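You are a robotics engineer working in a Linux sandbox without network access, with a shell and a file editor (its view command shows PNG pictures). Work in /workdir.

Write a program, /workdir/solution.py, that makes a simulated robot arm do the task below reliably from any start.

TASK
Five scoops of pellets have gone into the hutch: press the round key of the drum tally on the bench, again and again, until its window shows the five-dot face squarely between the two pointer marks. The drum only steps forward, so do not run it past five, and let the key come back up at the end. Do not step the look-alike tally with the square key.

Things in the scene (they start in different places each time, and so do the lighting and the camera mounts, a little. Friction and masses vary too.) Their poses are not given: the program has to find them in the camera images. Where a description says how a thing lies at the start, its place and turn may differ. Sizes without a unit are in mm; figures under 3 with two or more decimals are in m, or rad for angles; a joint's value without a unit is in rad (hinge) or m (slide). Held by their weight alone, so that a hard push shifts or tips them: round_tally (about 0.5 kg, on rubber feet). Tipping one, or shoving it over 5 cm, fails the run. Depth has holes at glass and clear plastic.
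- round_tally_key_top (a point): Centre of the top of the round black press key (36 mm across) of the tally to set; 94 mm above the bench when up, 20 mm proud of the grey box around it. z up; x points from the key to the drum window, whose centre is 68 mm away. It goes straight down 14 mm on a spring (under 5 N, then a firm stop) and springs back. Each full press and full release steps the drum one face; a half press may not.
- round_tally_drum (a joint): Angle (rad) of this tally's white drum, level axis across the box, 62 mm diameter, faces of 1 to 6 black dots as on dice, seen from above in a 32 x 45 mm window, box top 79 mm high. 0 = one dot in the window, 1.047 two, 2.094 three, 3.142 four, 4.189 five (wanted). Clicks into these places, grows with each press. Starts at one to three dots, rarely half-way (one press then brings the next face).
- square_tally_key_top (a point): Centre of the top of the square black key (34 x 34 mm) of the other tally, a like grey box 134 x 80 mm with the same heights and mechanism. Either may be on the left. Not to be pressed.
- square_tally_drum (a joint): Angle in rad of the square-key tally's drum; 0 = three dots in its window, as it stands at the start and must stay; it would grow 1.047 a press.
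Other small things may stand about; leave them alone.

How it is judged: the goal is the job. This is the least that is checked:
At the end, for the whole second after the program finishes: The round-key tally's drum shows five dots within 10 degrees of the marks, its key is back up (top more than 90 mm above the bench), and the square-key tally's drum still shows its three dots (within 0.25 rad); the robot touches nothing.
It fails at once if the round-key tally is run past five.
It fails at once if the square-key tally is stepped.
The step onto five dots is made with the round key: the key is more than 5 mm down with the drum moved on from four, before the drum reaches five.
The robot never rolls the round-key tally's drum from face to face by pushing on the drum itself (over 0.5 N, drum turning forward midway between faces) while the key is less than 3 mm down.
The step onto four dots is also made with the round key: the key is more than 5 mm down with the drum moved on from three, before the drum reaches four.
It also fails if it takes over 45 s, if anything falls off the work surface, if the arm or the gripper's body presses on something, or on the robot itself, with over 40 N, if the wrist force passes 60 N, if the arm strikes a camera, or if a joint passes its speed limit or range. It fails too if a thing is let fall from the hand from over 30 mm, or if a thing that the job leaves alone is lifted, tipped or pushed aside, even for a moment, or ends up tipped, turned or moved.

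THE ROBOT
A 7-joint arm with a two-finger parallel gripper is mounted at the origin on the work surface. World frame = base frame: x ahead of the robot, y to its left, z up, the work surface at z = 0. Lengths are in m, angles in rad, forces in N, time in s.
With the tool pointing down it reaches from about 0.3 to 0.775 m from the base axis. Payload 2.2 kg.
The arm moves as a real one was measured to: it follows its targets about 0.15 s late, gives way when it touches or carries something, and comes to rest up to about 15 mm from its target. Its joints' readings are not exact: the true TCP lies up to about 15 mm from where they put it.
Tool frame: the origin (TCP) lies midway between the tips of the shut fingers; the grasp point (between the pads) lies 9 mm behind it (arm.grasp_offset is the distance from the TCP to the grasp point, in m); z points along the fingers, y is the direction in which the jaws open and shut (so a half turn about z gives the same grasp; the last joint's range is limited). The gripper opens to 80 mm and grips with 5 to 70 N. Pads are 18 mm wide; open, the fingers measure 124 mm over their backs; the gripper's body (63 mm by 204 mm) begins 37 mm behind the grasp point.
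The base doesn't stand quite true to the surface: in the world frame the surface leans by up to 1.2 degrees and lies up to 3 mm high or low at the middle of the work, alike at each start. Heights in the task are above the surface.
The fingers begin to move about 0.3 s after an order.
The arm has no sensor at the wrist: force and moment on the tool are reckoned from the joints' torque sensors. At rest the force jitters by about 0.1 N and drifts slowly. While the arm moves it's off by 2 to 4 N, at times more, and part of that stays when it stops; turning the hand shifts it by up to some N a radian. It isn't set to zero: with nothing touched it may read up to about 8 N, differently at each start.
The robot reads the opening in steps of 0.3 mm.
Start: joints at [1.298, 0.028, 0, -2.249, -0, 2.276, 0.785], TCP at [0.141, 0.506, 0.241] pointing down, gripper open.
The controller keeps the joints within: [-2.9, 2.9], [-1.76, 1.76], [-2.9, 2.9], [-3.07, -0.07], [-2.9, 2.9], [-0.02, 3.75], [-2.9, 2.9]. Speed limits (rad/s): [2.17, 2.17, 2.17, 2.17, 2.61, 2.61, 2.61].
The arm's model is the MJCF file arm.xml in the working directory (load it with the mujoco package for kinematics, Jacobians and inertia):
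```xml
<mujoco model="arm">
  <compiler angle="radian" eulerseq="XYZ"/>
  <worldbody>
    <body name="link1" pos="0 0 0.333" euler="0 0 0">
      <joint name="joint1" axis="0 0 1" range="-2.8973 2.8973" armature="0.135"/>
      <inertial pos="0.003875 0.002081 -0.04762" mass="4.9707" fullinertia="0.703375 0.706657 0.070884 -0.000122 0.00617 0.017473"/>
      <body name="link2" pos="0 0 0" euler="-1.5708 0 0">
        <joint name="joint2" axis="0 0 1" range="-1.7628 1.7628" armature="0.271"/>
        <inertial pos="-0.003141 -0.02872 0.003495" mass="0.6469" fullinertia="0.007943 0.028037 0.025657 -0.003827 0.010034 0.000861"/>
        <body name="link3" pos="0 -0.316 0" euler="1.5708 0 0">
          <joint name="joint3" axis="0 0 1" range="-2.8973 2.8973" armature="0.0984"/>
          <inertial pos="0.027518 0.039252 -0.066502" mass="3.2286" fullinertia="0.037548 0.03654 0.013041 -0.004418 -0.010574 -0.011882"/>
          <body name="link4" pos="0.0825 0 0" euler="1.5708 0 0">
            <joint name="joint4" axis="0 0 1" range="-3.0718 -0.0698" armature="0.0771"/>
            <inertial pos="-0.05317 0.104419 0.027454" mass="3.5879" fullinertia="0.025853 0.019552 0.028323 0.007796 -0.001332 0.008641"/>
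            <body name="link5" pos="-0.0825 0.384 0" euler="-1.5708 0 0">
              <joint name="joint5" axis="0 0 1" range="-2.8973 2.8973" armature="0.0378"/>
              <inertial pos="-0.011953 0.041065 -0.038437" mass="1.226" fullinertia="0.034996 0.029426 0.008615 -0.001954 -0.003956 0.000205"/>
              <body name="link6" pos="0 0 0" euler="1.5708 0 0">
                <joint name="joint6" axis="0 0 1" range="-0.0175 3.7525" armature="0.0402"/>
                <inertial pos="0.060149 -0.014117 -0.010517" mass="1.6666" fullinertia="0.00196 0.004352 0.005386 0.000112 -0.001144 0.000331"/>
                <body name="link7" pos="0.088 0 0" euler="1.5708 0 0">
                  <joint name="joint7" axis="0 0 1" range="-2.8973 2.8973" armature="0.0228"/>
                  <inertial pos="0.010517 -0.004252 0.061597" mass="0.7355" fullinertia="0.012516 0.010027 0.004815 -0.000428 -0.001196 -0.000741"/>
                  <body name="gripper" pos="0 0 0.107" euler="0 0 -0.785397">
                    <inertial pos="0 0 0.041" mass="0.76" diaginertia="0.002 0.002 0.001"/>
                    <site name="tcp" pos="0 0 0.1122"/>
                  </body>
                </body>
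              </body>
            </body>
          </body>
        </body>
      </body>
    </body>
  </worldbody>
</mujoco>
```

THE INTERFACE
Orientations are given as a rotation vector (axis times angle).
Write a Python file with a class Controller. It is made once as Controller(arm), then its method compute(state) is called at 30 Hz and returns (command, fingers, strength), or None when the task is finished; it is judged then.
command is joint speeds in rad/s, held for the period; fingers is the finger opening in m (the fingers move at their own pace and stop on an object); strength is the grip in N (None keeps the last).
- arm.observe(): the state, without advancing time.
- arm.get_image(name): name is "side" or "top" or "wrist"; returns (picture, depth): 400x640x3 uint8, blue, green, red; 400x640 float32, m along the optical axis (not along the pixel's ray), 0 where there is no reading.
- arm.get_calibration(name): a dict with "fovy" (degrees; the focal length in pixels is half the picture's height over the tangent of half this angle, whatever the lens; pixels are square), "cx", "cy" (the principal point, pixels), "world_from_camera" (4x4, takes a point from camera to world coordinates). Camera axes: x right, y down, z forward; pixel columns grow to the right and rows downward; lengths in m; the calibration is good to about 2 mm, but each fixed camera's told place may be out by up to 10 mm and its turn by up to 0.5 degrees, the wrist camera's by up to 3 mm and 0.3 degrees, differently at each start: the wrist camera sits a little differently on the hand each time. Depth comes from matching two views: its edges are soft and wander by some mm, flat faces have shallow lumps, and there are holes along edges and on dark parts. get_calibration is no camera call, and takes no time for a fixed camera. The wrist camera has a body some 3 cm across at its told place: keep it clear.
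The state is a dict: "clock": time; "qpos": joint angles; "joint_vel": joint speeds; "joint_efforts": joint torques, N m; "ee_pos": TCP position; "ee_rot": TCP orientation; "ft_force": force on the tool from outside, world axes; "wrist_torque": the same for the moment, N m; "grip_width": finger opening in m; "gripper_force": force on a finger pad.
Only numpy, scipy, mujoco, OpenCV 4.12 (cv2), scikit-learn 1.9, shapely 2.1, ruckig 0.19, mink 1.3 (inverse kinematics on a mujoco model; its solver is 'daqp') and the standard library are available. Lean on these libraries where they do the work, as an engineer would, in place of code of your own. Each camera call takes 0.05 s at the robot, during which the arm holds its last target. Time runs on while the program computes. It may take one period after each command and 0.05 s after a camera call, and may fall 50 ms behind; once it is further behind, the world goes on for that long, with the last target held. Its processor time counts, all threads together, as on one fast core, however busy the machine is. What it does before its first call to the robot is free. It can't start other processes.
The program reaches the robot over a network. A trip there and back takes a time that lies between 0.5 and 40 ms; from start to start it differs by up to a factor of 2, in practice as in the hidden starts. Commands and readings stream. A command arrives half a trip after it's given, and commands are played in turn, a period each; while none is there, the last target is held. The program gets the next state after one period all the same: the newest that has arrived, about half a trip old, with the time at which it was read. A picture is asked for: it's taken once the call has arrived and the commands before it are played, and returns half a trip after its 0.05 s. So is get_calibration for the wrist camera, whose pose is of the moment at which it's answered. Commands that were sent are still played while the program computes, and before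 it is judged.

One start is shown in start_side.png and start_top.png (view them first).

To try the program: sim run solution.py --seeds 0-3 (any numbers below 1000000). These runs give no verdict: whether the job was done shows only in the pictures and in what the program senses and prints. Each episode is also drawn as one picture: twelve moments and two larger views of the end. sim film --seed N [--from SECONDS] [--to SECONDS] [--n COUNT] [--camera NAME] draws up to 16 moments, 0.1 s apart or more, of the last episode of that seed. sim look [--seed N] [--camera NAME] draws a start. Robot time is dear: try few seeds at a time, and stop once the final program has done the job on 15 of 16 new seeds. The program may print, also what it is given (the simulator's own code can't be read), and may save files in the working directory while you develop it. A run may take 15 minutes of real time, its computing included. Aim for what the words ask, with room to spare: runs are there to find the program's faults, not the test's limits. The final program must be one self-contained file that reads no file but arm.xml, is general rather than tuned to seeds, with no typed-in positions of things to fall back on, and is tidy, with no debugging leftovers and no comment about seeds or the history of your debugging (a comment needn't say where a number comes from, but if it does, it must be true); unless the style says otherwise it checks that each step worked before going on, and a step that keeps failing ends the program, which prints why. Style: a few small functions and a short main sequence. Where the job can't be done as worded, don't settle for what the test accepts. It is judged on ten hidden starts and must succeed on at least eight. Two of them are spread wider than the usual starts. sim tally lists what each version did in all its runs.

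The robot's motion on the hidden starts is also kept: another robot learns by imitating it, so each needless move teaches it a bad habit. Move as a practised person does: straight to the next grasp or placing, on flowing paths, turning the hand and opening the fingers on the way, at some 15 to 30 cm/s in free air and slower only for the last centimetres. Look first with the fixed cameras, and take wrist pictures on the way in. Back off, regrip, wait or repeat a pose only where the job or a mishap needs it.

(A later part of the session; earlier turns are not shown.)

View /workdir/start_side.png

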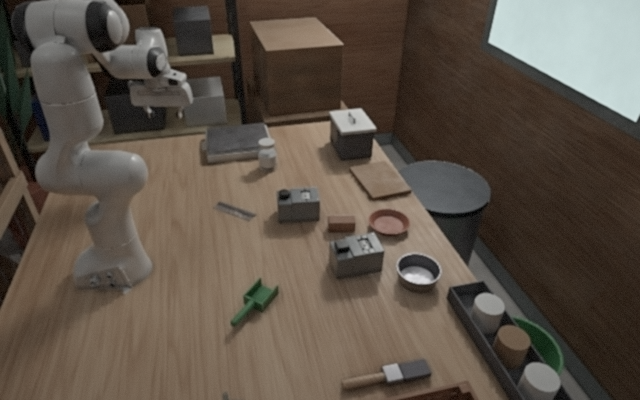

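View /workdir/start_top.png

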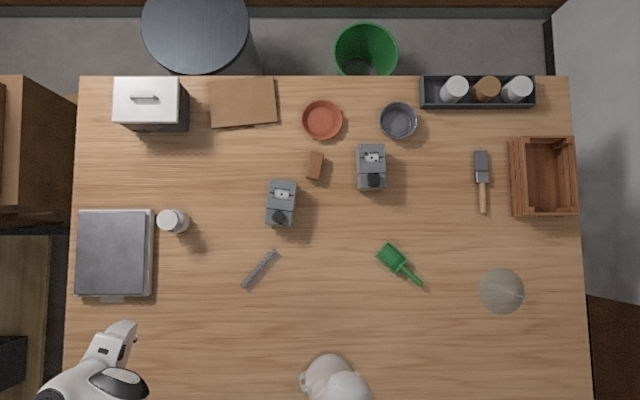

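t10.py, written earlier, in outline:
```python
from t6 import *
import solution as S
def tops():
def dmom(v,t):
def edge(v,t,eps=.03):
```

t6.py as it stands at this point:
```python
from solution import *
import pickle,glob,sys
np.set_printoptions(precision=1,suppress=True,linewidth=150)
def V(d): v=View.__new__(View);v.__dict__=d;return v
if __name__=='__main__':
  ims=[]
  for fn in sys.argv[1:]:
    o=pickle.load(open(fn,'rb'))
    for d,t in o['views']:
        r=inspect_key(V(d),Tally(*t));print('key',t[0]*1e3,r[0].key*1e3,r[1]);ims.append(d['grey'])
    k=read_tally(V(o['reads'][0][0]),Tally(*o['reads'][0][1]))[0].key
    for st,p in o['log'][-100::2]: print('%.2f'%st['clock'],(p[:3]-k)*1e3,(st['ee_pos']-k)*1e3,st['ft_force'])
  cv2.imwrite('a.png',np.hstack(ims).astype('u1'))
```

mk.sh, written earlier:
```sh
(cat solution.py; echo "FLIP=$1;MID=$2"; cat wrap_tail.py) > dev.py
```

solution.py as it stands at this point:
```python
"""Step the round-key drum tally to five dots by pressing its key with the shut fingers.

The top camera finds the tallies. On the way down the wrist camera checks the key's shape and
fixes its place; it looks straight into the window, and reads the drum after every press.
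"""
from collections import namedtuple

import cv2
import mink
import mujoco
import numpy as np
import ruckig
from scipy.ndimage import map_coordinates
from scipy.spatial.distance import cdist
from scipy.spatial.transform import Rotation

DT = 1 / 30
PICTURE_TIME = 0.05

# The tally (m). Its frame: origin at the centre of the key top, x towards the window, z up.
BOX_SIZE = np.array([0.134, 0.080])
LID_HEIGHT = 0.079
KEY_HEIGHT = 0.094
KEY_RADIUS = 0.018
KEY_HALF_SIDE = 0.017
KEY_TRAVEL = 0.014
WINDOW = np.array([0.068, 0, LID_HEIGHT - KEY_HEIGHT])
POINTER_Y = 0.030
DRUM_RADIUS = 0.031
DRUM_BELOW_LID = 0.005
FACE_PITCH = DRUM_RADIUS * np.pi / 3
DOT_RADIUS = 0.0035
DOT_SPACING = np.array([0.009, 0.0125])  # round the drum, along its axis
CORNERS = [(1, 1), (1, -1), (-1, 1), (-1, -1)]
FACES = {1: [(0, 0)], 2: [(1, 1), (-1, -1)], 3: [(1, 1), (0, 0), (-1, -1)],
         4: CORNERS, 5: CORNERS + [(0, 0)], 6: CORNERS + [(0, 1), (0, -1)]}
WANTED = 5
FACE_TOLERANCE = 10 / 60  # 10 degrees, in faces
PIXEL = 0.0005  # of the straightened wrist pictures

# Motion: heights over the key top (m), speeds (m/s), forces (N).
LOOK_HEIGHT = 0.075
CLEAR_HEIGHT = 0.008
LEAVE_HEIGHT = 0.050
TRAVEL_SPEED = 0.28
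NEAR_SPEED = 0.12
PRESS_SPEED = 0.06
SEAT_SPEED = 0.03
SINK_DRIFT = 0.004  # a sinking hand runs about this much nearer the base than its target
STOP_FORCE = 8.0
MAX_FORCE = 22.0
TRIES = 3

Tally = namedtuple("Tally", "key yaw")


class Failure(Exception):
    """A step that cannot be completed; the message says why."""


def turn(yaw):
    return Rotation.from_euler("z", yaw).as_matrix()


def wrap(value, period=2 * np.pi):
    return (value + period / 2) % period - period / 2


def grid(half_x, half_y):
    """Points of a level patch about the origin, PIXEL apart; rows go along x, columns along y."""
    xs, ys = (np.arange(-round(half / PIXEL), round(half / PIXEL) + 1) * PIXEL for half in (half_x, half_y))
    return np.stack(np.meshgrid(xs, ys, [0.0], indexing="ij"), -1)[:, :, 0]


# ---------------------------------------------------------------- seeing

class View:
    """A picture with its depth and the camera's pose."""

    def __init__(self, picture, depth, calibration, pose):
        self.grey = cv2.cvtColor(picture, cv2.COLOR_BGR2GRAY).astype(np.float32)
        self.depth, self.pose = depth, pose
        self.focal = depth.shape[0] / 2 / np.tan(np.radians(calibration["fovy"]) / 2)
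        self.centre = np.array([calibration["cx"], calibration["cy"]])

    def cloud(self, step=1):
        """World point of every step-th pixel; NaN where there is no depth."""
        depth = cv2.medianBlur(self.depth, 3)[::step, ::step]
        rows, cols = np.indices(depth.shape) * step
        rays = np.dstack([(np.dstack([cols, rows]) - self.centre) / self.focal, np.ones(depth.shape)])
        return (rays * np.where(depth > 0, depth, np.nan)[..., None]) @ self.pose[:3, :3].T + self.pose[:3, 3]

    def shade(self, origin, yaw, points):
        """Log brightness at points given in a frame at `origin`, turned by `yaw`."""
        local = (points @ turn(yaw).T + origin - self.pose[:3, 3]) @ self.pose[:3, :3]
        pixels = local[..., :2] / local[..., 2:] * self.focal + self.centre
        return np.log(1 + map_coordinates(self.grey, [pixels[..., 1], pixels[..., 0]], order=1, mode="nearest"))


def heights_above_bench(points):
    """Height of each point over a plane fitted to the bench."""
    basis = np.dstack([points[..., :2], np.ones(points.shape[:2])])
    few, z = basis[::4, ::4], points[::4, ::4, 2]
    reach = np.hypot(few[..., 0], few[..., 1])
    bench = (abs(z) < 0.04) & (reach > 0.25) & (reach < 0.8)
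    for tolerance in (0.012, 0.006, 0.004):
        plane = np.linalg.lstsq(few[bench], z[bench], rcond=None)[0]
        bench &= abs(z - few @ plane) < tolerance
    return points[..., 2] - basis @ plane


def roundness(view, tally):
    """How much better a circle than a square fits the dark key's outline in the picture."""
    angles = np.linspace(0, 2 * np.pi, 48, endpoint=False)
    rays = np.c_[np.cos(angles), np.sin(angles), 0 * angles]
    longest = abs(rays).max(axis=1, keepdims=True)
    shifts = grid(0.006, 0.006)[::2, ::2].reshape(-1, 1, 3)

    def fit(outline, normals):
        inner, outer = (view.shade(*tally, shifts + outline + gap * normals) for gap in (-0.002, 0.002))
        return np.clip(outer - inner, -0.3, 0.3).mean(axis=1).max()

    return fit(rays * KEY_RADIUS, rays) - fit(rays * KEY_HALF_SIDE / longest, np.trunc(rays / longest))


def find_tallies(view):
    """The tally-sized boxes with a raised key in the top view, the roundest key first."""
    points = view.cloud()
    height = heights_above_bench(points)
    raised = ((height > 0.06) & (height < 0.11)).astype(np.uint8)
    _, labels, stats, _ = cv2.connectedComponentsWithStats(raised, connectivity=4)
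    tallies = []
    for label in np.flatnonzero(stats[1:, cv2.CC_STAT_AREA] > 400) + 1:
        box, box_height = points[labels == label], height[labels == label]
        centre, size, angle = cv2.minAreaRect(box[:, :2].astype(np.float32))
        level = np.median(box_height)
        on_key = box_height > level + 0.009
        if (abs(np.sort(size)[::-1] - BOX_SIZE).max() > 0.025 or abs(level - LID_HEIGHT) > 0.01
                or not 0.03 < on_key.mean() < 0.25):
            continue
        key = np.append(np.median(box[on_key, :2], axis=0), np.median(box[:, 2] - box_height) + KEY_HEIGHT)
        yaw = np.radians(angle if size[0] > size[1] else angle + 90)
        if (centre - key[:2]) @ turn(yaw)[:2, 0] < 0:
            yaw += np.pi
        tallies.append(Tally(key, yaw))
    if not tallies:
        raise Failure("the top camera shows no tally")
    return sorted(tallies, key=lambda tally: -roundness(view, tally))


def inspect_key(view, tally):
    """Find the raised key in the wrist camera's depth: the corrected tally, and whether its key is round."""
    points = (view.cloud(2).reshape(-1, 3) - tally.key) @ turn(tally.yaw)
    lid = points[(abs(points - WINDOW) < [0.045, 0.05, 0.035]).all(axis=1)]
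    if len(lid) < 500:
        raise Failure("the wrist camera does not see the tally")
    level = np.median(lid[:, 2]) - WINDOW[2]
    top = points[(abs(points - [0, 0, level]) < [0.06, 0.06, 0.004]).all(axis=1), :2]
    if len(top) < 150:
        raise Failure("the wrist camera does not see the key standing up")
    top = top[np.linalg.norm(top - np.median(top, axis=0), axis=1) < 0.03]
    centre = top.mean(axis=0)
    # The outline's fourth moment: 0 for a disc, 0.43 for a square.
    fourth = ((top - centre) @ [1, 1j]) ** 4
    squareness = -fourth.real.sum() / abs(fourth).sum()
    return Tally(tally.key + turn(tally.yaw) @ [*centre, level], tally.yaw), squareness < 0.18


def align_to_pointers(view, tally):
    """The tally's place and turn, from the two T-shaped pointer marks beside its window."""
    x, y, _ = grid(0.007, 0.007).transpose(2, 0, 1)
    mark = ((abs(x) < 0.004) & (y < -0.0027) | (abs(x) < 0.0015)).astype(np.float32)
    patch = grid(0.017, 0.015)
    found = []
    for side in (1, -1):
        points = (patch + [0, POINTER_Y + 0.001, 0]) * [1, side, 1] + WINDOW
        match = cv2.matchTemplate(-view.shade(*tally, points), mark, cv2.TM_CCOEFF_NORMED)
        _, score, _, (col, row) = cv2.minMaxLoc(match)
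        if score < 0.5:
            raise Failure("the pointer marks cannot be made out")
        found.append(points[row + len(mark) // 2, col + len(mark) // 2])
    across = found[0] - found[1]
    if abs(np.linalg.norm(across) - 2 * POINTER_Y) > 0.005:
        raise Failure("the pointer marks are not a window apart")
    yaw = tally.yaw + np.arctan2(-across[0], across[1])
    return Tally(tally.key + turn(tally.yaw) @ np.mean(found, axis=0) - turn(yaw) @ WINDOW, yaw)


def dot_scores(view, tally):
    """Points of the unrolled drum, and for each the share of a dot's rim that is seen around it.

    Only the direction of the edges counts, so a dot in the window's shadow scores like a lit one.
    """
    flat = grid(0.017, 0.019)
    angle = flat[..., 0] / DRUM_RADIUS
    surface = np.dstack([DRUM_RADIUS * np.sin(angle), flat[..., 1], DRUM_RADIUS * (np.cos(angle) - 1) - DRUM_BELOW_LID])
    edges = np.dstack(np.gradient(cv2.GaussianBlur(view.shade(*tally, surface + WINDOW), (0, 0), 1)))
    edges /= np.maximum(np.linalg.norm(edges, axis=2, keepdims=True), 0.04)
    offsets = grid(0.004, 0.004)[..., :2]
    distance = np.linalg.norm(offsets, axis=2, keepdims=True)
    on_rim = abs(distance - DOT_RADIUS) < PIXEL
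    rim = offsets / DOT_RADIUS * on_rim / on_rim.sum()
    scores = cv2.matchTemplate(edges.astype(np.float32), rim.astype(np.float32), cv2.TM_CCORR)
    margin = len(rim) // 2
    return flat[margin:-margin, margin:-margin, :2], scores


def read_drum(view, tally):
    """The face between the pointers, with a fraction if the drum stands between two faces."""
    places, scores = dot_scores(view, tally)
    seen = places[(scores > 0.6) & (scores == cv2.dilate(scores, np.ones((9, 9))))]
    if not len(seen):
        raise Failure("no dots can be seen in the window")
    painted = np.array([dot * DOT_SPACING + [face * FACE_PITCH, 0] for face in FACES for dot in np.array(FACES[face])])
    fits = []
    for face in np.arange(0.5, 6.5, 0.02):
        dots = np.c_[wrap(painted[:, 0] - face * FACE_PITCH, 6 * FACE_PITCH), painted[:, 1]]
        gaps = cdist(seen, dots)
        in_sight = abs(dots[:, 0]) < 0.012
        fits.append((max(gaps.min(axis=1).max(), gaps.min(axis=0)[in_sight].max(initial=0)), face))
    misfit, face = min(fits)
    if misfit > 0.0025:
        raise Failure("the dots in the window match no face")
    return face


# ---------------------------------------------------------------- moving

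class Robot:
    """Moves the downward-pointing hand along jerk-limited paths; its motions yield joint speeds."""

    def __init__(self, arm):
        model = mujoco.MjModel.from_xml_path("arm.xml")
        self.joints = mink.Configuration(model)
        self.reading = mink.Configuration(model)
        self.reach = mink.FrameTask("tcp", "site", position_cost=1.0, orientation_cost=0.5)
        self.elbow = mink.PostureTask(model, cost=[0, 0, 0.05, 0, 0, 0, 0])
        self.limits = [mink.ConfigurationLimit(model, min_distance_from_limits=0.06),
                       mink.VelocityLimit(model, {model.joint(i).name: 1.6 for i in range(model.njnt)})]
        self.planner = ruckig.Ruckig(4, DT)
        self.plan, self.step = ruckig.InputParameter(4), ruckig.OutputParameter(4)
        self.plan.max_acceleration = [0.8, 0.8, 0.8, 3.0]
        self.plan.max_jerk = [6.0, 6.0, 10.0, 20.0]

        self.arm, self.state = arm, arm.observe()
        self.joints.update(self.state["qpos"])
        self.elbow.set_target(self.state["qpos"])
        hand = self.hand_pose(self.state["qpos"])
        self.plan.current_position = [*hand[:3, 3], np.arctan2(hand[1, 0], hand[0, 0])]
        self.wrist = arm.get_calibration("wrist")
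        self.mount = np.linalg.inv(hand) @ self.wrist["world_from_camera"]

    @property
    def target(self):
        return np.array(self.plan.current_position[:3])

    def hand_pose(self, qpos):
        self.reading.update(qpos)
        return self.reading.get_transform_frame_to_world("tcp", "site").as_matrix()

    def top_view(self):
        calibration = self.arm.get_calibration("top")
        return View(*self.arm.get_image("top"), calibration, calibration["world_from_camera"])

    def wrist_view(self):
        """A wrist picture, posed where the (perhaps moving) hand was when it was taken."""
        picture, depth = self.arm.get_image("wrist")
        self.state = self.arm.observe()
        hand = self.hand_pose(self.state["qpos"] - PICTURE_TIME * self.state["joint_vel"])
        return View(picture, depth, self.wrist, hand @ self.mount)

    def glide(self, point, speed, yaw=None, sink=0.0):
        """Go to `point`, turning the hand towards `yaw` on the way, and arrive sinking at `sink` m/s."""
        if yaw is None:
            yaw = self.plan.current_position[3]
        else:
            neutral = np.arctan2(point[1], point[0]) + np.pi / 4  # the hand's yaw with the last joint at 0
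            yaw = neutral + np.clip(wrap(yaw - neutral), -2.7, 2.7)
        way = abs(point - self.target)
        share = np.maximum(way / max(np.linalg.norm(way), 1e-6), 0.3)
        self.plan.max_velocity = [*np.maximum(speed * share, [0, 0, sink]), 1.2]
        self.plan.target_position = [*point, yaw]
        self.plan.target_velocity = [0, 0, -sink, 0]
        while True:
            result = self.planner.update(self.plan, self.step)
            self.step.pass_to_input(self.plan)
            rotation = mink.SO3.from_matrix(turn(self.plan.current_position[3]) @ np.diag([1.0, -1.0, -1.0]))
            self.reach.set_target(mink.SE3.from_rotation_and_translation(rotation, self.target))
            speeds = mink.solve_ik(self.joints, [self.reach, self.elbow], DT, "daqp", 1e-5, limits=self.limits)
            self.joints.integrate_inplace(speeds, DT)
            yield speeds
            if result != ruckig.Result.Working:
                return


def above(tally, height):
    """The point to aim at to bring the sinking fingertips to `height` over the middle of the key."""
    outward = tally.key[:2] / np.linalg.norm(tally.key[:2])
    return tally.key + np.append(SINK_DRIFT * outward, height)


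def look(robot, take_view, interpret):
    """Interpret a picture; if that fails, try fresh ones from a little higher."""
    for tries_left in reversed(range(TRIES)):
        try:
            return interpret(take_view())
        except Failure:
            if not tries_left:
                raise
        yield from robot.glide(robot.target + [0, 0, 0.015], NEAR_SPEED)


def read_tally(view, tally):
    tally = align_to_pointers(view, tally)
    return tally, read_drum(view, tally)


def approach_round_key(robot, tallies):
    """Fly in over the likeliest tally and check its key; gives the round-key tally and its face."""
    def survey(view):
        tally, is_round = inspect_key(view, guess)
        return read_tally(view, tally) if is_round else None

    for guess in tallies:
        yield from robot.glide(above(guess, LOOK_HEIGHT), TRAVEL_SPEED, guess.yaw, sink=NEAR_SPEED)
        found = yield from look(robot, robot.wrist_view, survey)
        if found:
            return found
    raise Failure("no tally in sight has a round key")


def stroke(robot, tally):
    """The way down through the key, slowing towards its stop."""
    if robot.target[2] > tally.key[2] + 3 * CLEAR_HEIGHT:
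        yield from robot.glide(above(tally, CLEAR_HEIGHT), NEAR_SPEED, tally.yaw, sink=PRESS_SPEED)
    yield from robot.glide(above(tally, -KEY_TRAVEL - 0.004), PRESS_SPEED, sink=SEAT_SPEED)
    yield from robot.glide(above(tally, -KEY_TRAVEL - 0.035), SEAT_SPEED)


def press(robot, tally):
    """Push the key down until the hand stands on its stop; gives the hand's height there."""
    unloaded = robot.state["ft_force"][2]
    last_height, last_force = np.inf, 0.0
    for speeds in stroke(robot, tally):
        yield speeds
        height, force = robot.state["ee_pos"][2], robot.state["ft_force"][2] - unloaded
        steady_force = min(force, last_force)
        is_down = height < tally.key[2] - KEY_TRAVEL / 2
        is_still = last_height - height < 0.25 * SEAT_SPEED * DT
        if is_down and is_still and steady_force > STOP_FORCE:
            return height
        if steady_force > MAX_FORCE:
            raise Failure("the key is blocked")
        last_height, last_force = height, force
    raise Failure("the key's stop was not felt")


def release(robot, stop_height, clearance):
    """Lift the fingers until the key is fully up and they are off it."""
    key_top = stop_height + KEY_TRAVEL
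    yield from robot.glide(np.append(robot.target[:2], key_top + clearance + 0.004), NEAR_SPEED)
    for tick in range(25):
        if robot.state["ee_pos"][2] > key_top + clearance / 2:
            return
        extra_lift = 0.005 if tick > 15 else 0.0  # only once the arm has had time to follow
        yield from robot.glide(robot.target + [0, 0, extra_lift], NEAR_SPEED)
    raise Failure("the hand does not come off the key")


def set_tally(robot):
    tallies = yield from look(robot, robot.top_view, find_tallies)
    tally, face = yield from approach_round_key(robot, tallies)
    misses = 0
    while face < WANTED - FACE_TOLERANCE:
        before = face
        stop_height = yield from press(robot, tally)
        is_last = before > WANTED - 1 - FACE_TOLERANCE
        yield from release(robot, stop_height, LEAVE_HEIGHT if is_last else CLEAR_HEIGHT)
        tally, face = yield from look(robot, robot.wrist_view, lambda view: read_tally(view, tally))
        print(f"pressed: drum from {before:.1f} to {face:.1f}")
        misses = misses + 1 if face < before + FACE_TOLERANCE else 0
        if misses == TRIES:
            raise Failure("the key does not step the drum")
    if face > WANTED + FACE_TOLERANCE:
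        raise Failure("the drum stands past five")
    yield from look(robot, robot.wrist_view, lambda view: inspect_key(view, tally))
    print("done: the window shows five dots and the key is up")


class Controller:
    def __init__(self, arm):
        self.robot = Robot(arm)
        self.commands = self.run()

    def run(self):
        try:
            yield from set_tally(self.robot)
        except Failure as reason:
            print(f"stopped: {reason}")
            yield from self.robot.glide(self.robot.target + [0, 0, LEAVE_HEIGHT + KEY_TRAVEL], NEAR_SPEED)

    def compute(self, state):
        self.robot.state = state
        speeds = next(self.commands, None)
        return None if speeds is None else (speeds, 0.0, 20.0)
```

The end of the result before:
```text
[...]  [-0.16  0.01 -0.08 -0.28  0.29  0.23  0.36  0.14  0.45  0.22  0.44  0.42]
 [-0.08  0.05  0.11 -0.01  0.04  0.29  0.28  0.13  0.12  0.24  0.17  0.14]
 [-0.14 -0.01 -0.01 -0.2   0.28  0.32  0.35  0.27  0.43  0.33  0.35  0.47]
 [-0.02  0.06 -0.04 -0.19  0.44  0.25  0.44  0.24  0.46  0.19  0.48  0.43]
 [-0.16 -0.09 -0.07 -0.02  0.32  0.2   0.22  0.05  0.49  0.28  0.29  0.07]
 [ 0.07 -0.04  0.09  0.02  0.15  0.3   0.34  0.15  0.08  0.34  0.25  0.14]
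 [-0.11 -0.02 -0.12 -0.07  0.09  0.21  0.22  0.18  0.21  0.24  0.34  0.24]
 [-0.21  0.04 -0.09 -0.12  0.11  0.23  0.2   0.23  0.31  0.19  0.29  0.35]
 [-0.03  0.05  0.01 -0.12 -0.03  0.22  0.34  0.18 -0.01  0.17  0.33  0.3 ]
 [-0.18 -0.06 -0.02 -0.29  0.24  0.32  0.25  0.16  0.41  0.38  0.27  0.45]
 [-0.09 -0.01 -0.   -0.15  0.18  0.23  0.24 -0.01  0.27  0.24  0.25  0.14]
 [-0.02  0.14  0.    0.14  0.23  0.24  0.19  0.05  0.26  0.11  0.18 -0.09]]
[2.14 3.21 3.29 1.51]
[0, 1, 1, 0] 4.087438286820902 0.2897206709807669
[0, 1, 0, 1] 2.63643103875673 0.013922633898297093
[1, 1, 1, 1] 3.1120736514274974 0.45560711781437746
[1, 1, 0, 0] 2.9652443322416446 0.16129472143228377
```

```bash
cd /workdir; python - <<'E'
s=open('solution.py').read()
a=s.index('def roundness(');b=s.index('def inspect_key')
s=s[:a]+'''def outline_squareness(points, weights=None):
    """Fourth moment of a level patch of points in the tally's frame: 0 for a disc, 0.43 for a square."""
    fourth = ((points[:, :2] - np.average(points[:, :2], axis=0, weights=weights)) @ [1, 1j]) ** 4
    return -np.average(fourth.real, weights=weights) / np.average(abs(fourth), weights=weights)


def edge_directions(shade, blur):
    """Gradients of a straightened picture, of unit length wherever there is a clear edge."""
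    edges = np.dstack(np.gradient(cv2.GaussianBlur(shade, (0, 0), blur)))
    return edges / np.maximum(np.linalg.norm(edges, axis=2, keepdims=True), 0.04)


def key_squareness(view, tally, box):
    """How square a key looks from afar: by its outline in the box's points, plus by its edges in the picture."""
    points = (box - tally.key) @ turn(tally.yaw)
    points = points[np.linalg.norm(points[:, :2], axis=1) < 0.028]
    by_depth = outline_squareness(points, np.clip((points[:, 2] + 0.012) / 0.009, 1e-6, 1))
    patch = grid(0.026, 0.026)[::2, ::2]
    on_rim = (abs(np.linalg.norm(patch, axis=2) - KEY_RADIUS) < 0.005) & (patch[..., 0] < 0.015)
    edges = edge_directions(view.shade(*tally, patch), 0.8)[on_rim] @ [1, 1j]
    return by_depth + np.mean(abs(edges) * np.cos(4 * np.angle(edges)))


def find_tallies(view):
    """The tally-sized boxes with a raised key in the top view, the roundest key first."""
    points = view.cloud()
    height = heights_above_bench(points)
    raised = ((height > 0.06) & (height < 0.103)).astype(np.uint8)
    raised = cv2.morphologyEx(raised, cv2.MORPH_CLOSE, np.ones((3, 3)))  # fill small holes
    raised = cv2.morphologyEx(raised, cv2.MORPH_OPEN, np.ones((7, 7)))  # drop the walls of taller things
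    _, labels, stats, _ = cv2.connectedComponentsWithStats(raised)
    ranked = []
    for label in np.flatnonzero(stats[1:, cv2.CC_STAT_AREA] > 400) + 1:
        mask = (labels == label) & (height > 0.06)
        box, box_height = points[mask], height[mask]
        centre, size, angle = cv2.minAreaRect(box[:, :2].astype(np.float32))
        level = np.median(box_height)
        on_key = box_height > level + 0.009
        if (abs(np.sort(size)[::-1] - BOX_SIZE).max() > 0.025 or abs(level - LID_HEIGHT) > 0.01
                or not 0.03 < on_key.mean() < 0.25):
            continue
        key = np.append(np.median(box[on_key, :2], axis=0), np.median(box[:, 2] - box_height) + KEY_HEIGHT)
        yaw = np.radians(angle if size[0] > size[1] else angle + 90)
        if (centre - key[:2]) @ turn(yaw)[:2, 0] < 0:
            yaw += np.pi
        tally = Tally(key, yaw)
        ranked.append((key_squareness(view, tally, box), tally))
    if not ranked:
        raise Failure("the top camera shows no tally")
    return [tally for _, tally in sorted(ranked, key=lambda entry: entry[0])]


'''+s[b:]
a=s.index("    centre = top.mean");b=s.index("def align_to")
s=s[:a]+'''    key = tally.key + turn(tally.yaw) @ [*top.mean(axis=0), level]
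    return Tally(key, tally.yaw), outline_squareness(top) < 0.18


'''+s[b:]
a=s.index("    edges = np.dstack(np.gradient(cv2.GaussianBlur(view.shade(*tally, surface");b=s.index("    offsets = grid(0.004")
s=s[:a]+"    edges = edge_directions(view.shade(*tally, surface + WINDOW), 1.0)\n"+s[b:]
s=s.replace("KEY_HALF_SIDE = 0.017\n","").replace("scores > 0.6)","scores > 0.65)")
open('solution.py','w').write(s)
E
cat > t11.py <<'E'
from t10 import *
import time
ks=S.key_squareness;L=[]
def f(*a): r=ks(*a);L.append(r);return r
S.key_squareness=f
for v,k in tops():
    L.clear();t0=time.time();ts=find_tallies(v)
    print([(t.key*1e3,round(np.degrees(wrap(t.yaw)))) for t in ts],np.sort(L)*100,None if k is None else np.linalg.norm(ts[0].key-k)<.04,round(time.time()-t0,3))
for fn in glob.glob('d/e*')+glob.glob('old/e*'):
    o=pickle.load(open(fn,'rb'));print([bool(inspect_key(V(d),Tally(*t))[1]) for d,t in o['views']],np.array([read_tally(V(d),Tally(*t))[1] for d,t in o['reads']]))
E
python t11.py
# synthetic robustness: start error of the top camera up to 30 mm, and 8 degrees
cat > t12.py <<'E'
from t6 import *
rng=np.random.default_rng(0);n=bad=0;E=[]
for fn in glob.glob('d/e*')+glob.glob('old/e*'):
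    o=pickle.load(open(fn,'rb'))
    for d,t in o['views'][:1]:
        v=V(d);t0,r0=inspect_key(v,Tally(*t));t0,f0=read_tally(v,t0)
        for i in range(30):
            n+=1
            try:
                t1,r=inspect_key(v,Tally(t0.key+rng.uniform(-1,1,3)*[.03,.03,.027],t0.yaw+rng.uniform(-.1,.1)));t1,f=read_tally(v,t1)
                E.append(abs(t1.key-t0.key).max())
                if r!=r0 or abs(f-f0)>.1:bad+=1;print('wrong',r,r0,f,f0)
            except Failure as e:bad+=1;print(e)
print(n,bad,max(E))
E
python t12.py
```

```text
[(array([554.8, 172.1,  97.2]), -18), (array([ 501.3, -236.1,   99.2]), -53)] [ 7.8 55.1] None 0.036
[(array([532.8, 303.6,  94.9]), -23), (array([ 535. , -138.1,   96.9]), 0)] [ 2.3 76.1] None 0.02
[(array([ 567.4, -345.4,  100.9]), 10), (array([453.8, 194. ,  97.1]), -30)] [-13.   69.7] None 0.02
[(array([ 587.7, -217.6,   85.1]), 9), (array([589.3, 216.1,  86. ]), 3)] [ 0.9 87.9] None 0.02
[(array([ 541.6, -283.6,   90.6]), -22), (array([512.9, 162.3,  88.7]), -4)] [-12.1  58.2] None 0.019
[(array([566.4, 177.7,  85.5]), -32), (array([ 550.9, -140. ,   86.5]), -18)] [-6.5 59.4] None 0.022
[(array([510.5, 181.7,  93.4]), -15), (array([ 550. , -323.1,   91.4]), 19)] [15.5 55.6] True 0.021
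[(array([ 432.2, -186.4,   93.5]), 10), (array([554.8, 333.9,  92.2]), -7)] [-1.7 66.7] True 0.02
[(array([ 542.2, -134. ,   96.7]), 13), (array([504.6, 320.3,  96.1]), -3)] [ 2.2 67.6] True 0.017
[(array([435.3, 222.4,  94.3]), 2), (array([ 530.6, -156.8,   94.6]), -40)] [-15.7  41.6] True 0.018
[(array([ 514. , -409.9,   99.3]), 6), (array([431.6, 220. ,  93.4]), 29)] [ 2.5 63.2] True 0.018
[(array([545.9, 393.8,  97.4]), -28), (array([ 580.3, -288.2,   98.4]), -28)] [-13.5  41.2] True 0.019
[(array([ 594.6, -275.6,   97. ]), 18), (array([505.8, 109.2,  95.9]), 19)] [-5.3 42.5] True 0.018
[(array([457.1, 145.1,  92. ]), -22), (array([ 443. , -211.7,   93. ]), 5)] [ 6.6 53.9] True 0.019
[(array([ 476.3, -115.2,   93.8]), -29), (array([563.4, 256.6,  90.7]), 28)] [-7.4 55.1] True 0.016
[(array([637.3, 107.9,  92.4]), -28), (array([ 497.3, -120.4,   95.8]), 12)] [-2.  46.2] True 0.019
[(array([482.1, 267.9,  97.8]), 24), (array([ 633.8, -116.6,   98.4]), -9)] [13.  40.5] True 0.023
[True, True] [3. 4. 5.]
[True, True] [2. 3. 4. 5.]
[True, True] [2. 3. 4. 5.]
[True, True] [3. 4. 5.]
[True, True] [3. 4. 5.]
[False, True, True] [1. 2. 3. 4. 5.]
[True, True] [3. 4. 5.]
[True, True] [3. 4. 5.]
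[False, True] [2.]
[True, True] [2. 3. 4. 5.]
[False, True] [1.]
[True, True] [2. 3. 4. 5.]
360 0 0.0009353347510698273
```

```bash
cd /workdir; sed -i 's/patch = grid(0.017, 0.015)/patch = grid(0.019, 0.018)/' solution.py; sed -i 's/uniform(-.1,.1)/uniform(-.14,.14)/' t12.py; python t12.py && python t11.py | tail -12 && sim run solution.py --seeds 100-115 | grep -v drawn; sed -n '195,400p' solution.py
```

```text
360 0 0.0009873733395370232
[True, True] [3. 4. 5.]
[True, True] [2. 3. 4. 5.]
[True, True] [2. 3. 4. 5.]
[True, True] [3. 4. 5.]
[True, True] [3. 4. 5.]
[False, True, True] [1. 2. 3. 4. 5.]
[True, True] [3. 4. 5.]
[True, True] [3. 4. 5.]
[False, True] [2.]
[True, True] [2. 3. 4. 5.]
[False, True] [1.]
[True, True] [2. 3. 4. 5.]
seed 100: ran (10.64 s)
  peaks (forces smoothed over 0.04 s; joint_speed as a share of its limit): {'wrist_N': 11.5, 'joint_speed': 0.27}
  printed:
    pressed: drum from 1.0 to 2.0
    pressed: drum from 2.0 to 3.0
    pressed: drum from 3.0 to 4.0
    pressed: drum from 4.0 to 5.0
    done: the window shows five dots and the key is up
seed 101: ran (11.61 s)
  peaks (forces smoothed over 0.04 s; joint_speed as a share of its limit): {'wrist_N': 14.11, 'joint_speed': 0.42}
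  printed:
    pressed: drum from 1.0 to 2.0
    pressed: drum from 2.0 to 3.0
    pressed: drum from 3.0 to 4.0
    pressed: drum from 4.0 to 5.0
    done: the window shows five dots and the key is up
seed 102: ran (10.31 s)
  peaks (forces smoothed over 0.04 s; joint_speed as a share of its limit): {'wrist_N': 17.81, 'joint_speed': 0.29}
  printed:
    pressed: drum from 1.0 to 2.0
    pressed: drum from 2.0 to 3.0
    pressed: drum from 3.0 to 4.0
    pressed: drum from 4.0 to 5.0
    done: the window shows five dots and the key is up
seed 103: ran (9.99 s)
  peaks (forces smoothed over 0.04 s; joint_speed as a share of its limit): {'wrist_N': 12.52, 'joint_speed': 0.35}
  printed:
    pressed: drum from 2.0 to 3.0
    pressed: drum from 3.0 to 4.0
    pressed: drum from 4.0 to 5.0
    done: the window shows five dots and the key is up
seed 104: ran (7.5 s)
  peaks (forces smoothed over 0.04 s; joint_speed as a share of its limit): {'wrist_N': 11.22, 'joint_speed': 0.27}
  printed:
    pressed: drum from 3.0 to 4.0
    pressed: drum from 4.0 to 5.0
    done: the window shows five dots and the key is up
seed 105: ran (10.64 s)
  peaks (forces smoothed over 0.04 s; joint_speed as a share of its limit): {'wrist_N': 16.43, 'joint_speed': 0.26}
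  printed:
    pressed: drum from 1.0 to 2.0
    pressed: drum from 2.0 to 3.0
    pressed: drum from 3.0 to 4.0
    pressed: drum from 4.0 to 5.0
    done: the window shows five dots and the key is up
seed 106: ran (11.77 s)
  peaks (forces smoothed over 0.04 s; joint_speed as a share of its limit): {'wrist_N': 11.32, 'joint_speed': 0.36}
  printed:
    pressed: drum from 1.0 to 2.0
    pressed: drum from 2.0 to 3.0
    pressed: drum from 3.0 to 4.0
    pressed: drum from 4.0 to 5.0
    done: the window shows five dots and the key is up
seed 107: ran (7.31 s)
  peaks (forces smoothed over 0.04 s; joint_speed as a share of its limit): {'wrist_N': 14.19, 'joint_speed': 0.27}
  printed:
    pressed: drum from 3.0 to 4.0
    pressed: drum from 4.0 to 5.0
    done: the window shows five dots and the key is up
seed 108: ran (9.19 s)
  peaks (forces smoothed over 0.04 s; joint_speed as a share of its limit): {'wrist_N': 14.37, 'joint_speed': 0.27}
  printed:
    pressed: drum from 2.0 to 3.0
    pressed: drum from 3.0 to 4.0
    pressed: drum from 4.0 to 5.0
    done: the window shows five dots and the key is up
seed 109: ran (8.66 s)
  peaks (forces smoothed over 0.04 s; joint_speed as a share of its limit): {'wrist_N': 12.77, 'joint_speed': 0.38}
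  printed:
    pressed: drum from 3.0 to 4.0
    pressed: drum from 4.0 to 5.0
    done: the window shows five dots and the key is up
seed 110: ran (10.23 s)
  peaks (forces smoothed over 0.04 s; joint_speed as a share of its limit): {'wrist_N': 14.35, 'joint_speed': 0.3}
  printed:
    pressed: drum from 2.0 to 3.0
    pressed: drum from 3.0 to 4.0
    pressed: drum from 4.0 to 5.0
    done: the window shows five dots and the key is up
seed 111: ran (10.31 s)
  peaks (forces smoothed over 0.04 s; joint_speed as a share of its limit): {'wrist_N': 15.58, 'joint_speed': 0.26}
  printed:
    pressed: drum from 1.0 to 2.0
    pressed: drum from 2.0 to 3.0
    pressed: drum from 3.0 to 4.0
    pressed: drum from 4.0 to 5.0
    done: the window shows five dots and the key is up
seed 112: ran (7.07 s)
  peaks (forces smoothed over 0.04 s; joint_speed as a share of its limit): {'wrist_N': 11.49, 'joint_speed': 0.3}
  printed:
    pressed: drum from 3.0 to 4.0
    pressed: drum from 4.0 to 5.0
    done: the window shows five dots and the key is up
seed 113: ran (7.37 s)
  peaks (forces smoothed over 0.04 s; joint_speed as a share of its limit): {'wrist_N': 13.68, 'joint_speed': 0.27}
  printed:
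    pressed: drum from 3.0 to 4.0
    pressed: drum from 4.0 to 5.0
    done: the window shows five dots and the key is up
seed 114: ran (11.37 s)
  peaks (forces smoothed over 0.04 s; joint_speed as a share of its limit): {'wrist_N': 14.71, 'joint_speed': 0.39}
  printed:
    pressed: drum from 1.0 to 2.0
    pressed: drum from 2.0 to 3.0
    pressed: drum from 3.0 to 4.0
    pressed: drum from 4.0 to 5.0
    done: the window shows five dots and the key is up
seed 115: ran (10.49 s)
  peaks (forces smoothed over 0.04 s; joint_speed as a share of its limit): {'wrist_N': 15.27, 'joint_speed': 0.38}
  printed:
    pressed: drum from 2.0 to 3.0
    pressed: drum from 3.0 to 4.0
    pressed: drum from 4.0 to 5.0
    done: the window shows five dots and the key is up
16 run
    return Tally(tally.key + turn(tally.yaw) @ np.mean(found, axis=0) - turn(yaw) @ WINDOW, yaw)


def dot_scores(view, tally):
    """Points of the unrolled drum, and for each the share of a dot's rim that is seen around it.

    Only the direction of the edges counts, so a dot in the window's shadow scores like a lit one.
    """
    flat = grid(0.017, 0.019)
    angle = flat[..., 0] / DRUM_RADIUS
    surface = np.dstack([DRUM_RADIUS * np.sin(angle), flat[..., 1], DRUM_RADIUS * (np.cos(angle) - 1) - DRUM_BELOW_LID])
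    edges = edge_directions(view.shade(*tally, surface + WINDOW), 1.0)
    offsets = grid(0.004, 0.004)[..., :2]
    distance = np.linalg.norm(offsets, axis=2, keepdims=True)
    on_rim = abs(distance - DOT_RADIUS) < PIXEL
    rim = offsets / DOT_RADIUS * on_rim / on_rim.sum()
    scores = cv2.matchTemplate(edges.astype(np.float32), rim.astype(np.float32), cv2.TM_CCORR)
    margin = len(rim) // 2
    return flat[margin:-margin, margin:-margin, :2], scores


def read_drum(view, tally):
    """The face between the pointers, with a fraction if the drum stands between two faces."""
    places, scores = dot_scores(view, tally)
    seen = places[(scores > 0.65) & (scores == cv2.dilate(scores, np.ones((9, 9))))]
    if not len(seen):
        raise Failure("no dots can be seen in the window")
    painted = np.array([dot * DOT_SPACING + [face * FACE_PITCH, 0] for face in FACES for dot in np.array(FACES[face])])
    fits = []
    for face in np.arange(0.5, 6.5, 0.02):
        dots = np.c_[wrap(painted[:, 0] - face * FACE_PITCH, 6 * FACE_PITCH), painted[:, 1]]
        gaps = cdist(seen, dots)
        in_sight = abs(dots[:, 0]) < 0.012
        fits.append((max(gaps.min(axis=1).max(), gaps.min(axis=0)[in_sight].max(initial=0)), face))
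    misfit, face = min(fits)
    if misfit > 0.0025:
        raise Failure("the dots in the window match no face")
    return face


# ---------------------------------------------------------------- moving

class Robot:
    """Moves the downward-pointing hand along jerk-limited paths; its motions yield joint speeds."""

    def __init__(self, arm):
        model = mujoco.MjModel.from_xml_path("arm.xml")
        self.joints = mink.Configuration(model)
        self.reading = mink.Configuration(model)
        self.reach = mink.FrameTask("tcp", "site", position_cost=1.0, orientation_cost=0.5)
        self.elbow = mink.PostureTask(model, cost=[0, 0, 0.05, 0, 0, 0, 0])
        self.limits = [mink.ConfigurationLimit(model, min_distance_from_limits=0.06),
                       mink.VelocityLimit(model, {model.joint(i).name: 1.6 for i in range(model.njnt)})]
        self.planner = ruckig.Ruckig(4, DT)
        self.plan, self.step = ruckig.InputParameter(4), ruckig.OutputParameter(4)
        self.plan.max_acceleration = [0.8, 0.8, 0.8, 3.0]
        self.plan.max_jerk = [6.0, 6.0, 10.0, 20.0]

        self.arm, self.state = arm, arm.observe()
        self.joints.update(self.state["qpos"])
        self.elbow.set_target(self.state["qpos"])
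        hand = self.hand_pose(self.state["qpos"])
        self.plan.current_position = [*hand[:3, 3], np.arctan2(hand[1, 0], hand[0, 0])]
        self.wrist = arm.get_calibration("wrist")
        self.mount = np.linalg.inv(hand) @ self.wrist["world_from_camera"]

    @property
    def target(self):
        return np.array(self.plan.current_position[:3])

    def hand_pose(self, qpos):
        self.reading.update(qpos)
        return self.reading.get_transform_frame_to_world("tcp", "site").as_matrix()

    def top_view(self):
        calibration = self.arm.get_calibration("top")
        return View(*self.arm.get_image("top"), calibration, calibration["world_from_camera"])

    def wrist_view(self):
        """A wrist picture, posed where the (perhaps moving) hand was when it was taken."""
        picture, depth = self.arm.get_image("wrist")
        self.state = self.arm.observe()
        hand = self.hand_pose(self.state["qpos"] - PICTURE_TIME * self.state["joint_vel"])
        return View(picture, depth, self.wrist, hand @ self.mount)

    def glide(self, point, speed, yaw=None, sink=0.0):
        """Go to `point`, turning the hand towards `yaw` on the way, and arrive sinking at `sink` m/s."""
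        if yaw is None:
            yaw = self.plan.current_position[3]
        else:
            neutral = np.arctan2(point[1], point[0]) + np.pi / 4  # the hand's yaw with the last joint at 0
            yaw = neutral + np.clip(wrap(yaw - neutral), -2.7, 2.7)
        way = abs(point - self.target)
        share = np.maximum(way / max(np.linalg.norm(way), 1e-6), 0.3)
        self.plan.max_velocity = [*np.maximum(speed * share, [0, 0, sink]), 1.2]
        self.plan.target_position = [*point, yaw]
        self.plan.target_velocity = [0, 0, -sink, 0]
        while True:
            result = self.planner.update(self.plan, self.step)
            self.step.pass_to_input(self.plan)
            rotation = mink.SO3.from_matrix(turn(self.plan.current_position[3]) @ np.diag([1.0, -1.0, -1.0]))
            self.reach.set_target(mink.SE3.from_rotation_and_translation(rotation, self.target))
            speeds = mink.solve_ik(self.joints, [self.reach, self.elbow], DT, "daqp", 1e-5, limits=self.limits)
            self.joints.integrate_inplace(speeds, DT)
            yield speeds
            if result != ruckig.Result.Working:
                return


def above(tally, height):
    """The point to aim at to bring the sinking fingertips to `height` over the middle of the key."""
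    outward = tally.key[:2] / np.linalg.norm(tally.key[:2])
    return tally.key + np.append(SINK_DRIFT * outward, height)


def look(robot, take_view, interpret):
    """Interpret a picture; if that fails, try fresh ones from a little higher."""
    for tries_left in reversed(range(TRIES)):
        try:
            return interpret(take_view())
        except Failure:
            if not tries_left:
                raise
        yield from robot.glide(robot.target + [0, 0, 0.015], NEAR_SPEED)


def read_tally(view, tally):
    tally = align_to_pointers(view, tally)
    return tally, read_drum(view, tally)


def approach_round_key(robot, tallies):
    """Fly in over the likeliest tally and check its key; gives the round-key tally and its face."""
    def survey(view):
        tally, is_round = inspect_key(view, guess)
        return read_tally(view, tally) if is_round else None

    for guess in tallies:
        yield from robot.glide(above(guess, LOOK_HEIGHT), TRAVEL_SPEED, guess.yaw, sink=NEAR_SPEED)
        found = yield from look(robot, robot.wrist_view, survey)
        if found:
            return found
    raise Failure("no tally in sight has a round key")


def stroke(robot, tally):
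    """The way down through the key, slowing towards its stop."""
    if robot.target[2] > tally.key[2] + 3 * CLEAR_HEIGHT:
        yield from robot.glide(above(tally, CLEAR_HEIGHT), NEAR_SPEED, tally.yaw, sink=PRESS_SPEED)
    yield from robot.glide(above(tally, -KEY_TRAVEL - 0.004), PRESS_SPEED, sink=SEAT_SPEED)
    yield from robot.glide(above(tally, -KEY_TRAVEL - 0.035), SEAT_SPEED)


def press(robot, tally):
    """Push the key down until the hand stands on its stop; gives the hand's height there."""
    unloaded = robot.state["ft_force"][2]
    last_height, last_force = np.inf, 0.0
    for speeds in stroke(robot, tally):
        yield speeds
        height, force = robot.state["ee_pos"][2], robot.state["ft_force"][2] - unloaded
        steady_force = min(force, last_force)
        is_down = height < tally.key[2] - KEY_TRAVEL / 2
        is_still = last_height - height < 0.25 * SEAT_SPEED * DT
        if is_down and is_still and steady_force > STOP_FORCE:
            return height
        if steady_force > MAX_FORCE:
            raise Failure("the key is blocked")
        last_height, last_force = height, force
    raise Failure("the key's stop was not felt")


def release(robot, stop_height, clearance):
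    """Lift the fingers until the key is fully up and they are off it."""
    key_top = stop_height + KEY_TRAVEL
    yield from robot.glide(np.append(robot.target[:2], key_top + clearance + 0.004), NEAR_SPEED)
    for tick in range(25):
        if robot.state["ee_pos"][2] > key_top + clearance / 2:
            return
        extra_lift = 0.005 if tick > 15 else 0.0  # only once the arm has had time to follow
        yield from robot.glide(robot.target + [0, 0, extra_lift], NEAR_SPEED)
    raise Failure("the hand does not come off the key")


def set_tally(robot):
    tallies = yield from look(robot, robot.top_view, find_tallies)
    tally, face = yield from approach_round_key(robot, tallies)
    misses = 0
    while face < WANTED - FACE_TOLERANCE:
        before = face
        stop_height = yield from press(robot, tally)
        is_last = before > WANTED - 1 - FACE_TOLERANCE
        yield from release(robot, stop_height, LEAVE_HEIGHT if is_last else CLEAR_HEIGHT)
        tally, face = yield from look(robot, robot.wrist_view, lambda view: read_tally(view, tally))
        print(f"pressed: drum from {before:.1f} to {face:.1f}")
        misses = misses + 1 if face < before + FACE_TOLERANCE else 0
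        if misses == TRIES:
            raise Failure("the key does not step the drum")
    if face > WANTED + FACE_TOLERANCE:
        raise Failure("the drum stands past five")
    yield from look(robot, robot.wrist_view, lambda view: inspect_key(view, tally))
    print("done: the window shows five dots and the key is up")


class Controller:
    def __init__(self, arm):
        self.robot = Robot(arm)
```

```bash
cd /workdir; python - <<'E'
import cv2,glob,numpy as np
ims=[cv2.resize(cv2.imread(glob.glob('pics/film_*_%d.png'%s)[0])[675:],None,fx=.55,fy=.55,interpolation=cv2.INTER_AREA) for s in range(100,116)]
ims+=[ims[0]*0]*2
cv2.imwrite('a.png',np.vstack([np.hstack(ims[i:i+3]) for i in range(0,18,3)]))
E
sim tally; rm -rf d old dev.py base.py probe*.py t[0-9]*.py v.py v2.py wrap_tail.py mk.sh b.png __pycache__; ls
```

View /workdir/a.png

```text
version 1, probe.py: 6 runs, on seeds 0-5; peak wrist force 0 N, highest fall 0 mm, largest shift of a thing to be left alone 0 mm
version 2, probe2.py: 2 runs, on seeds 2-3; peak wrist force 17 N, highest fall 0 mm, largest shift of a thing to be left alone 0 mm
version 3, dev.py: 2 runs, on seeds 6-7; peak wrist force 20 N, highest fall 0 mm, largest shift of a thing to be left alone 0 mm
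version 4, dev.py: 2 runs, on seeds 7-8; peak wrist force 14 N, highest fall 0 mm, largest shift of a thing to be left alone 0 mm
version 5, dev.py: 8 runs, on seeds 10-17; peak wrist force 17 N, highest fall 0 mm, largest shift of a thing to be left alone 0 mm
version 6, solution.py as it stands: 16 runs, on seeds 100-115; peak wrist force 18 N, highest fall 0 mm, largest shift of a thing to be left alone 0 mm
a.png
arm.xml
pics
solution.py
start_side.png
start_top.png
```

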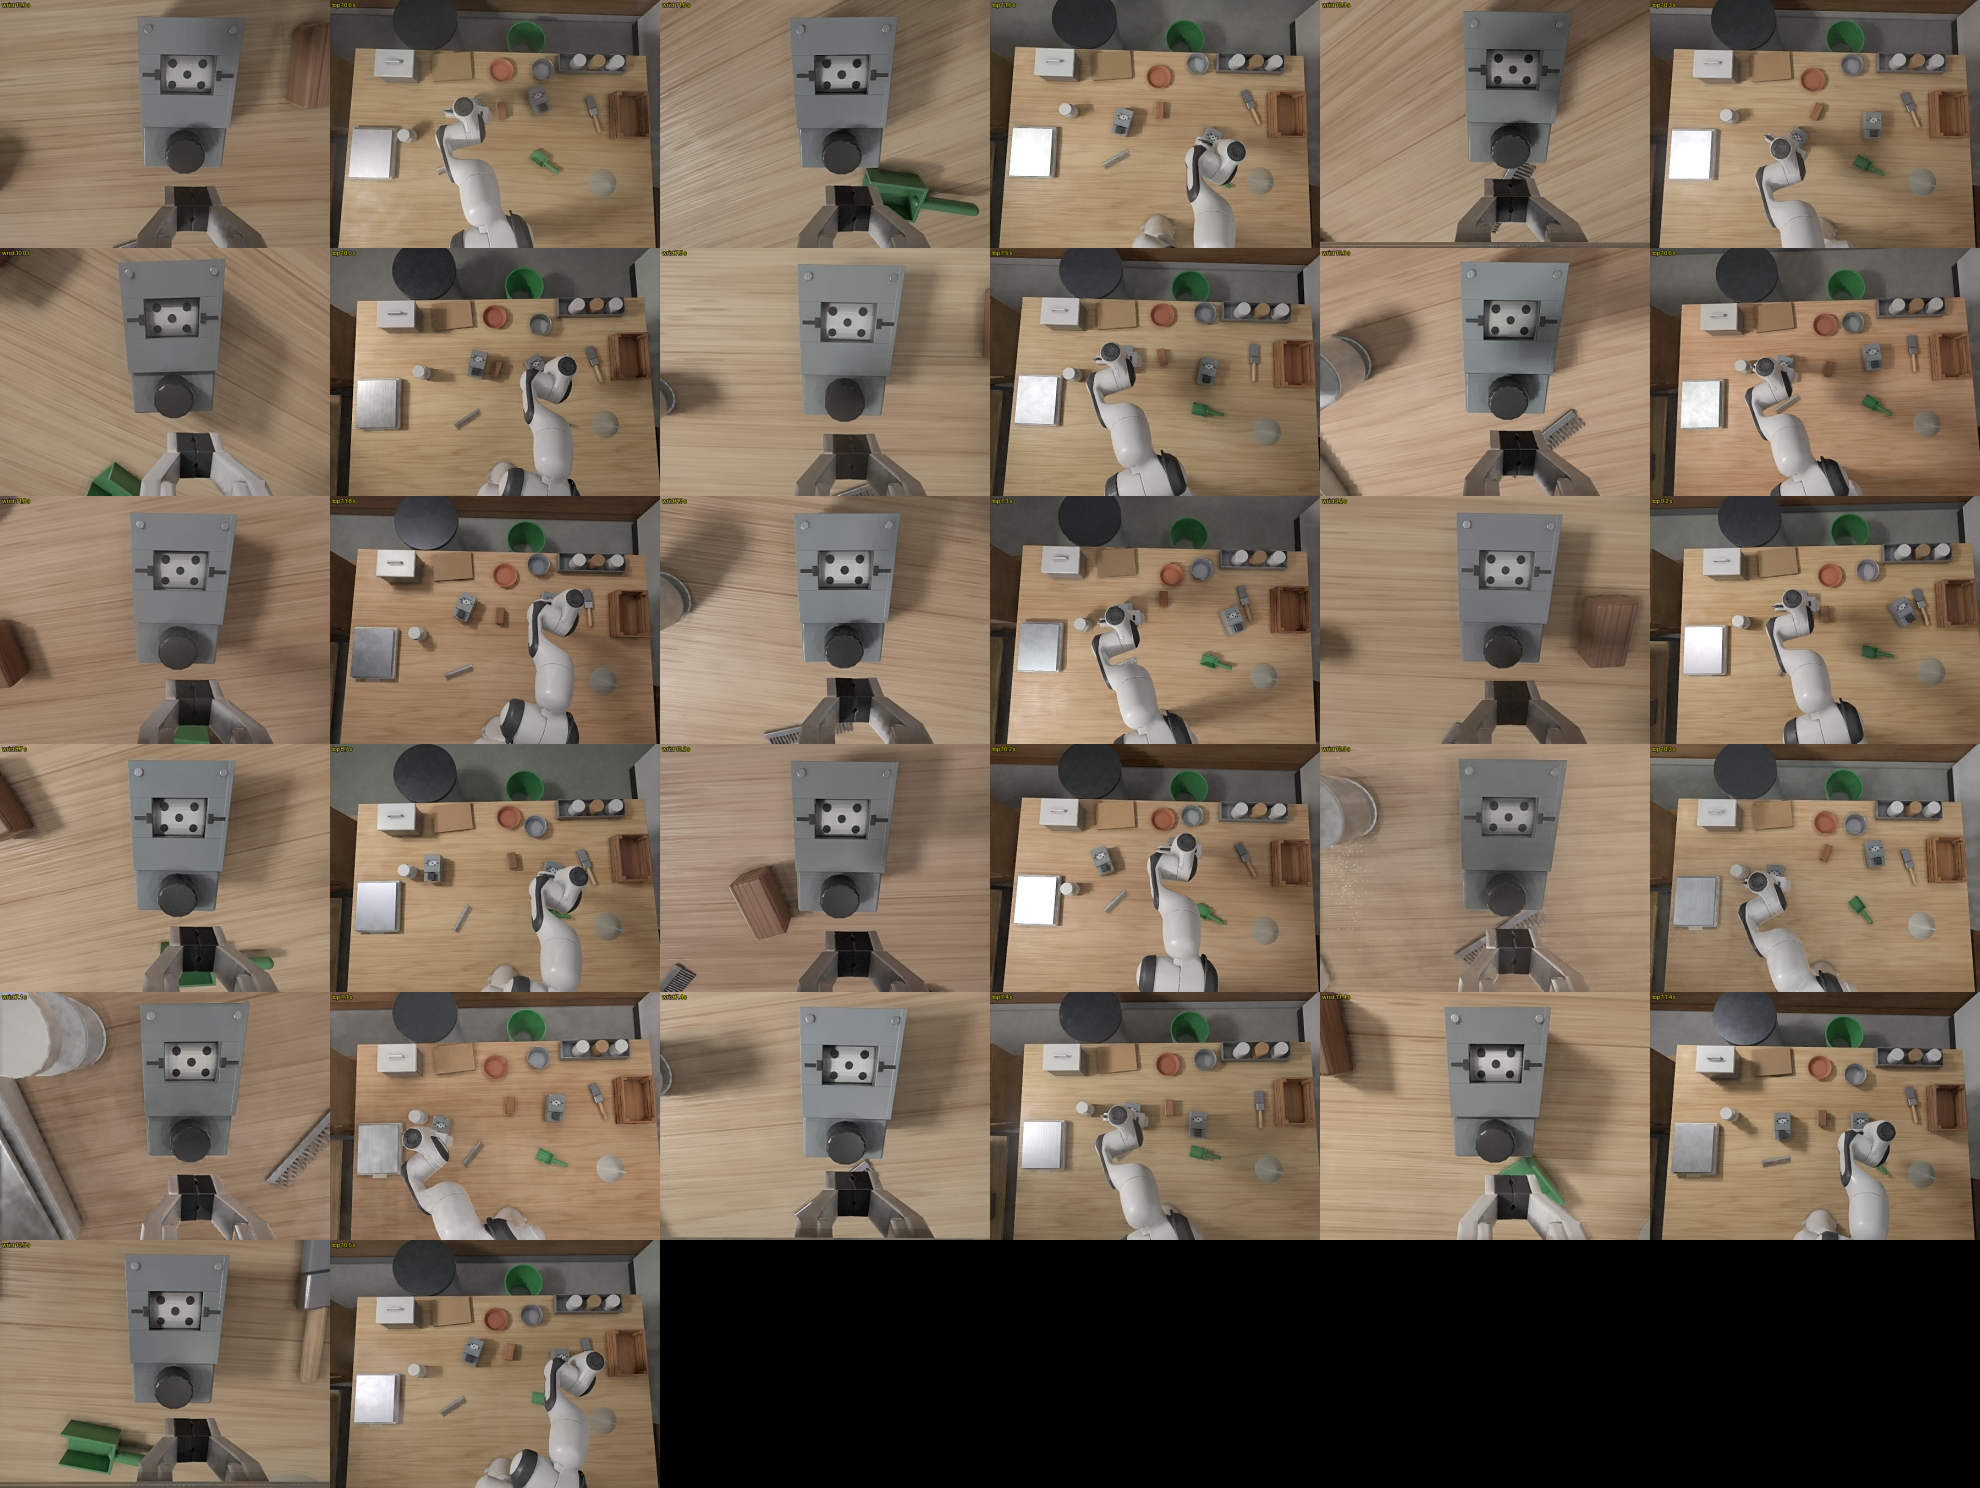

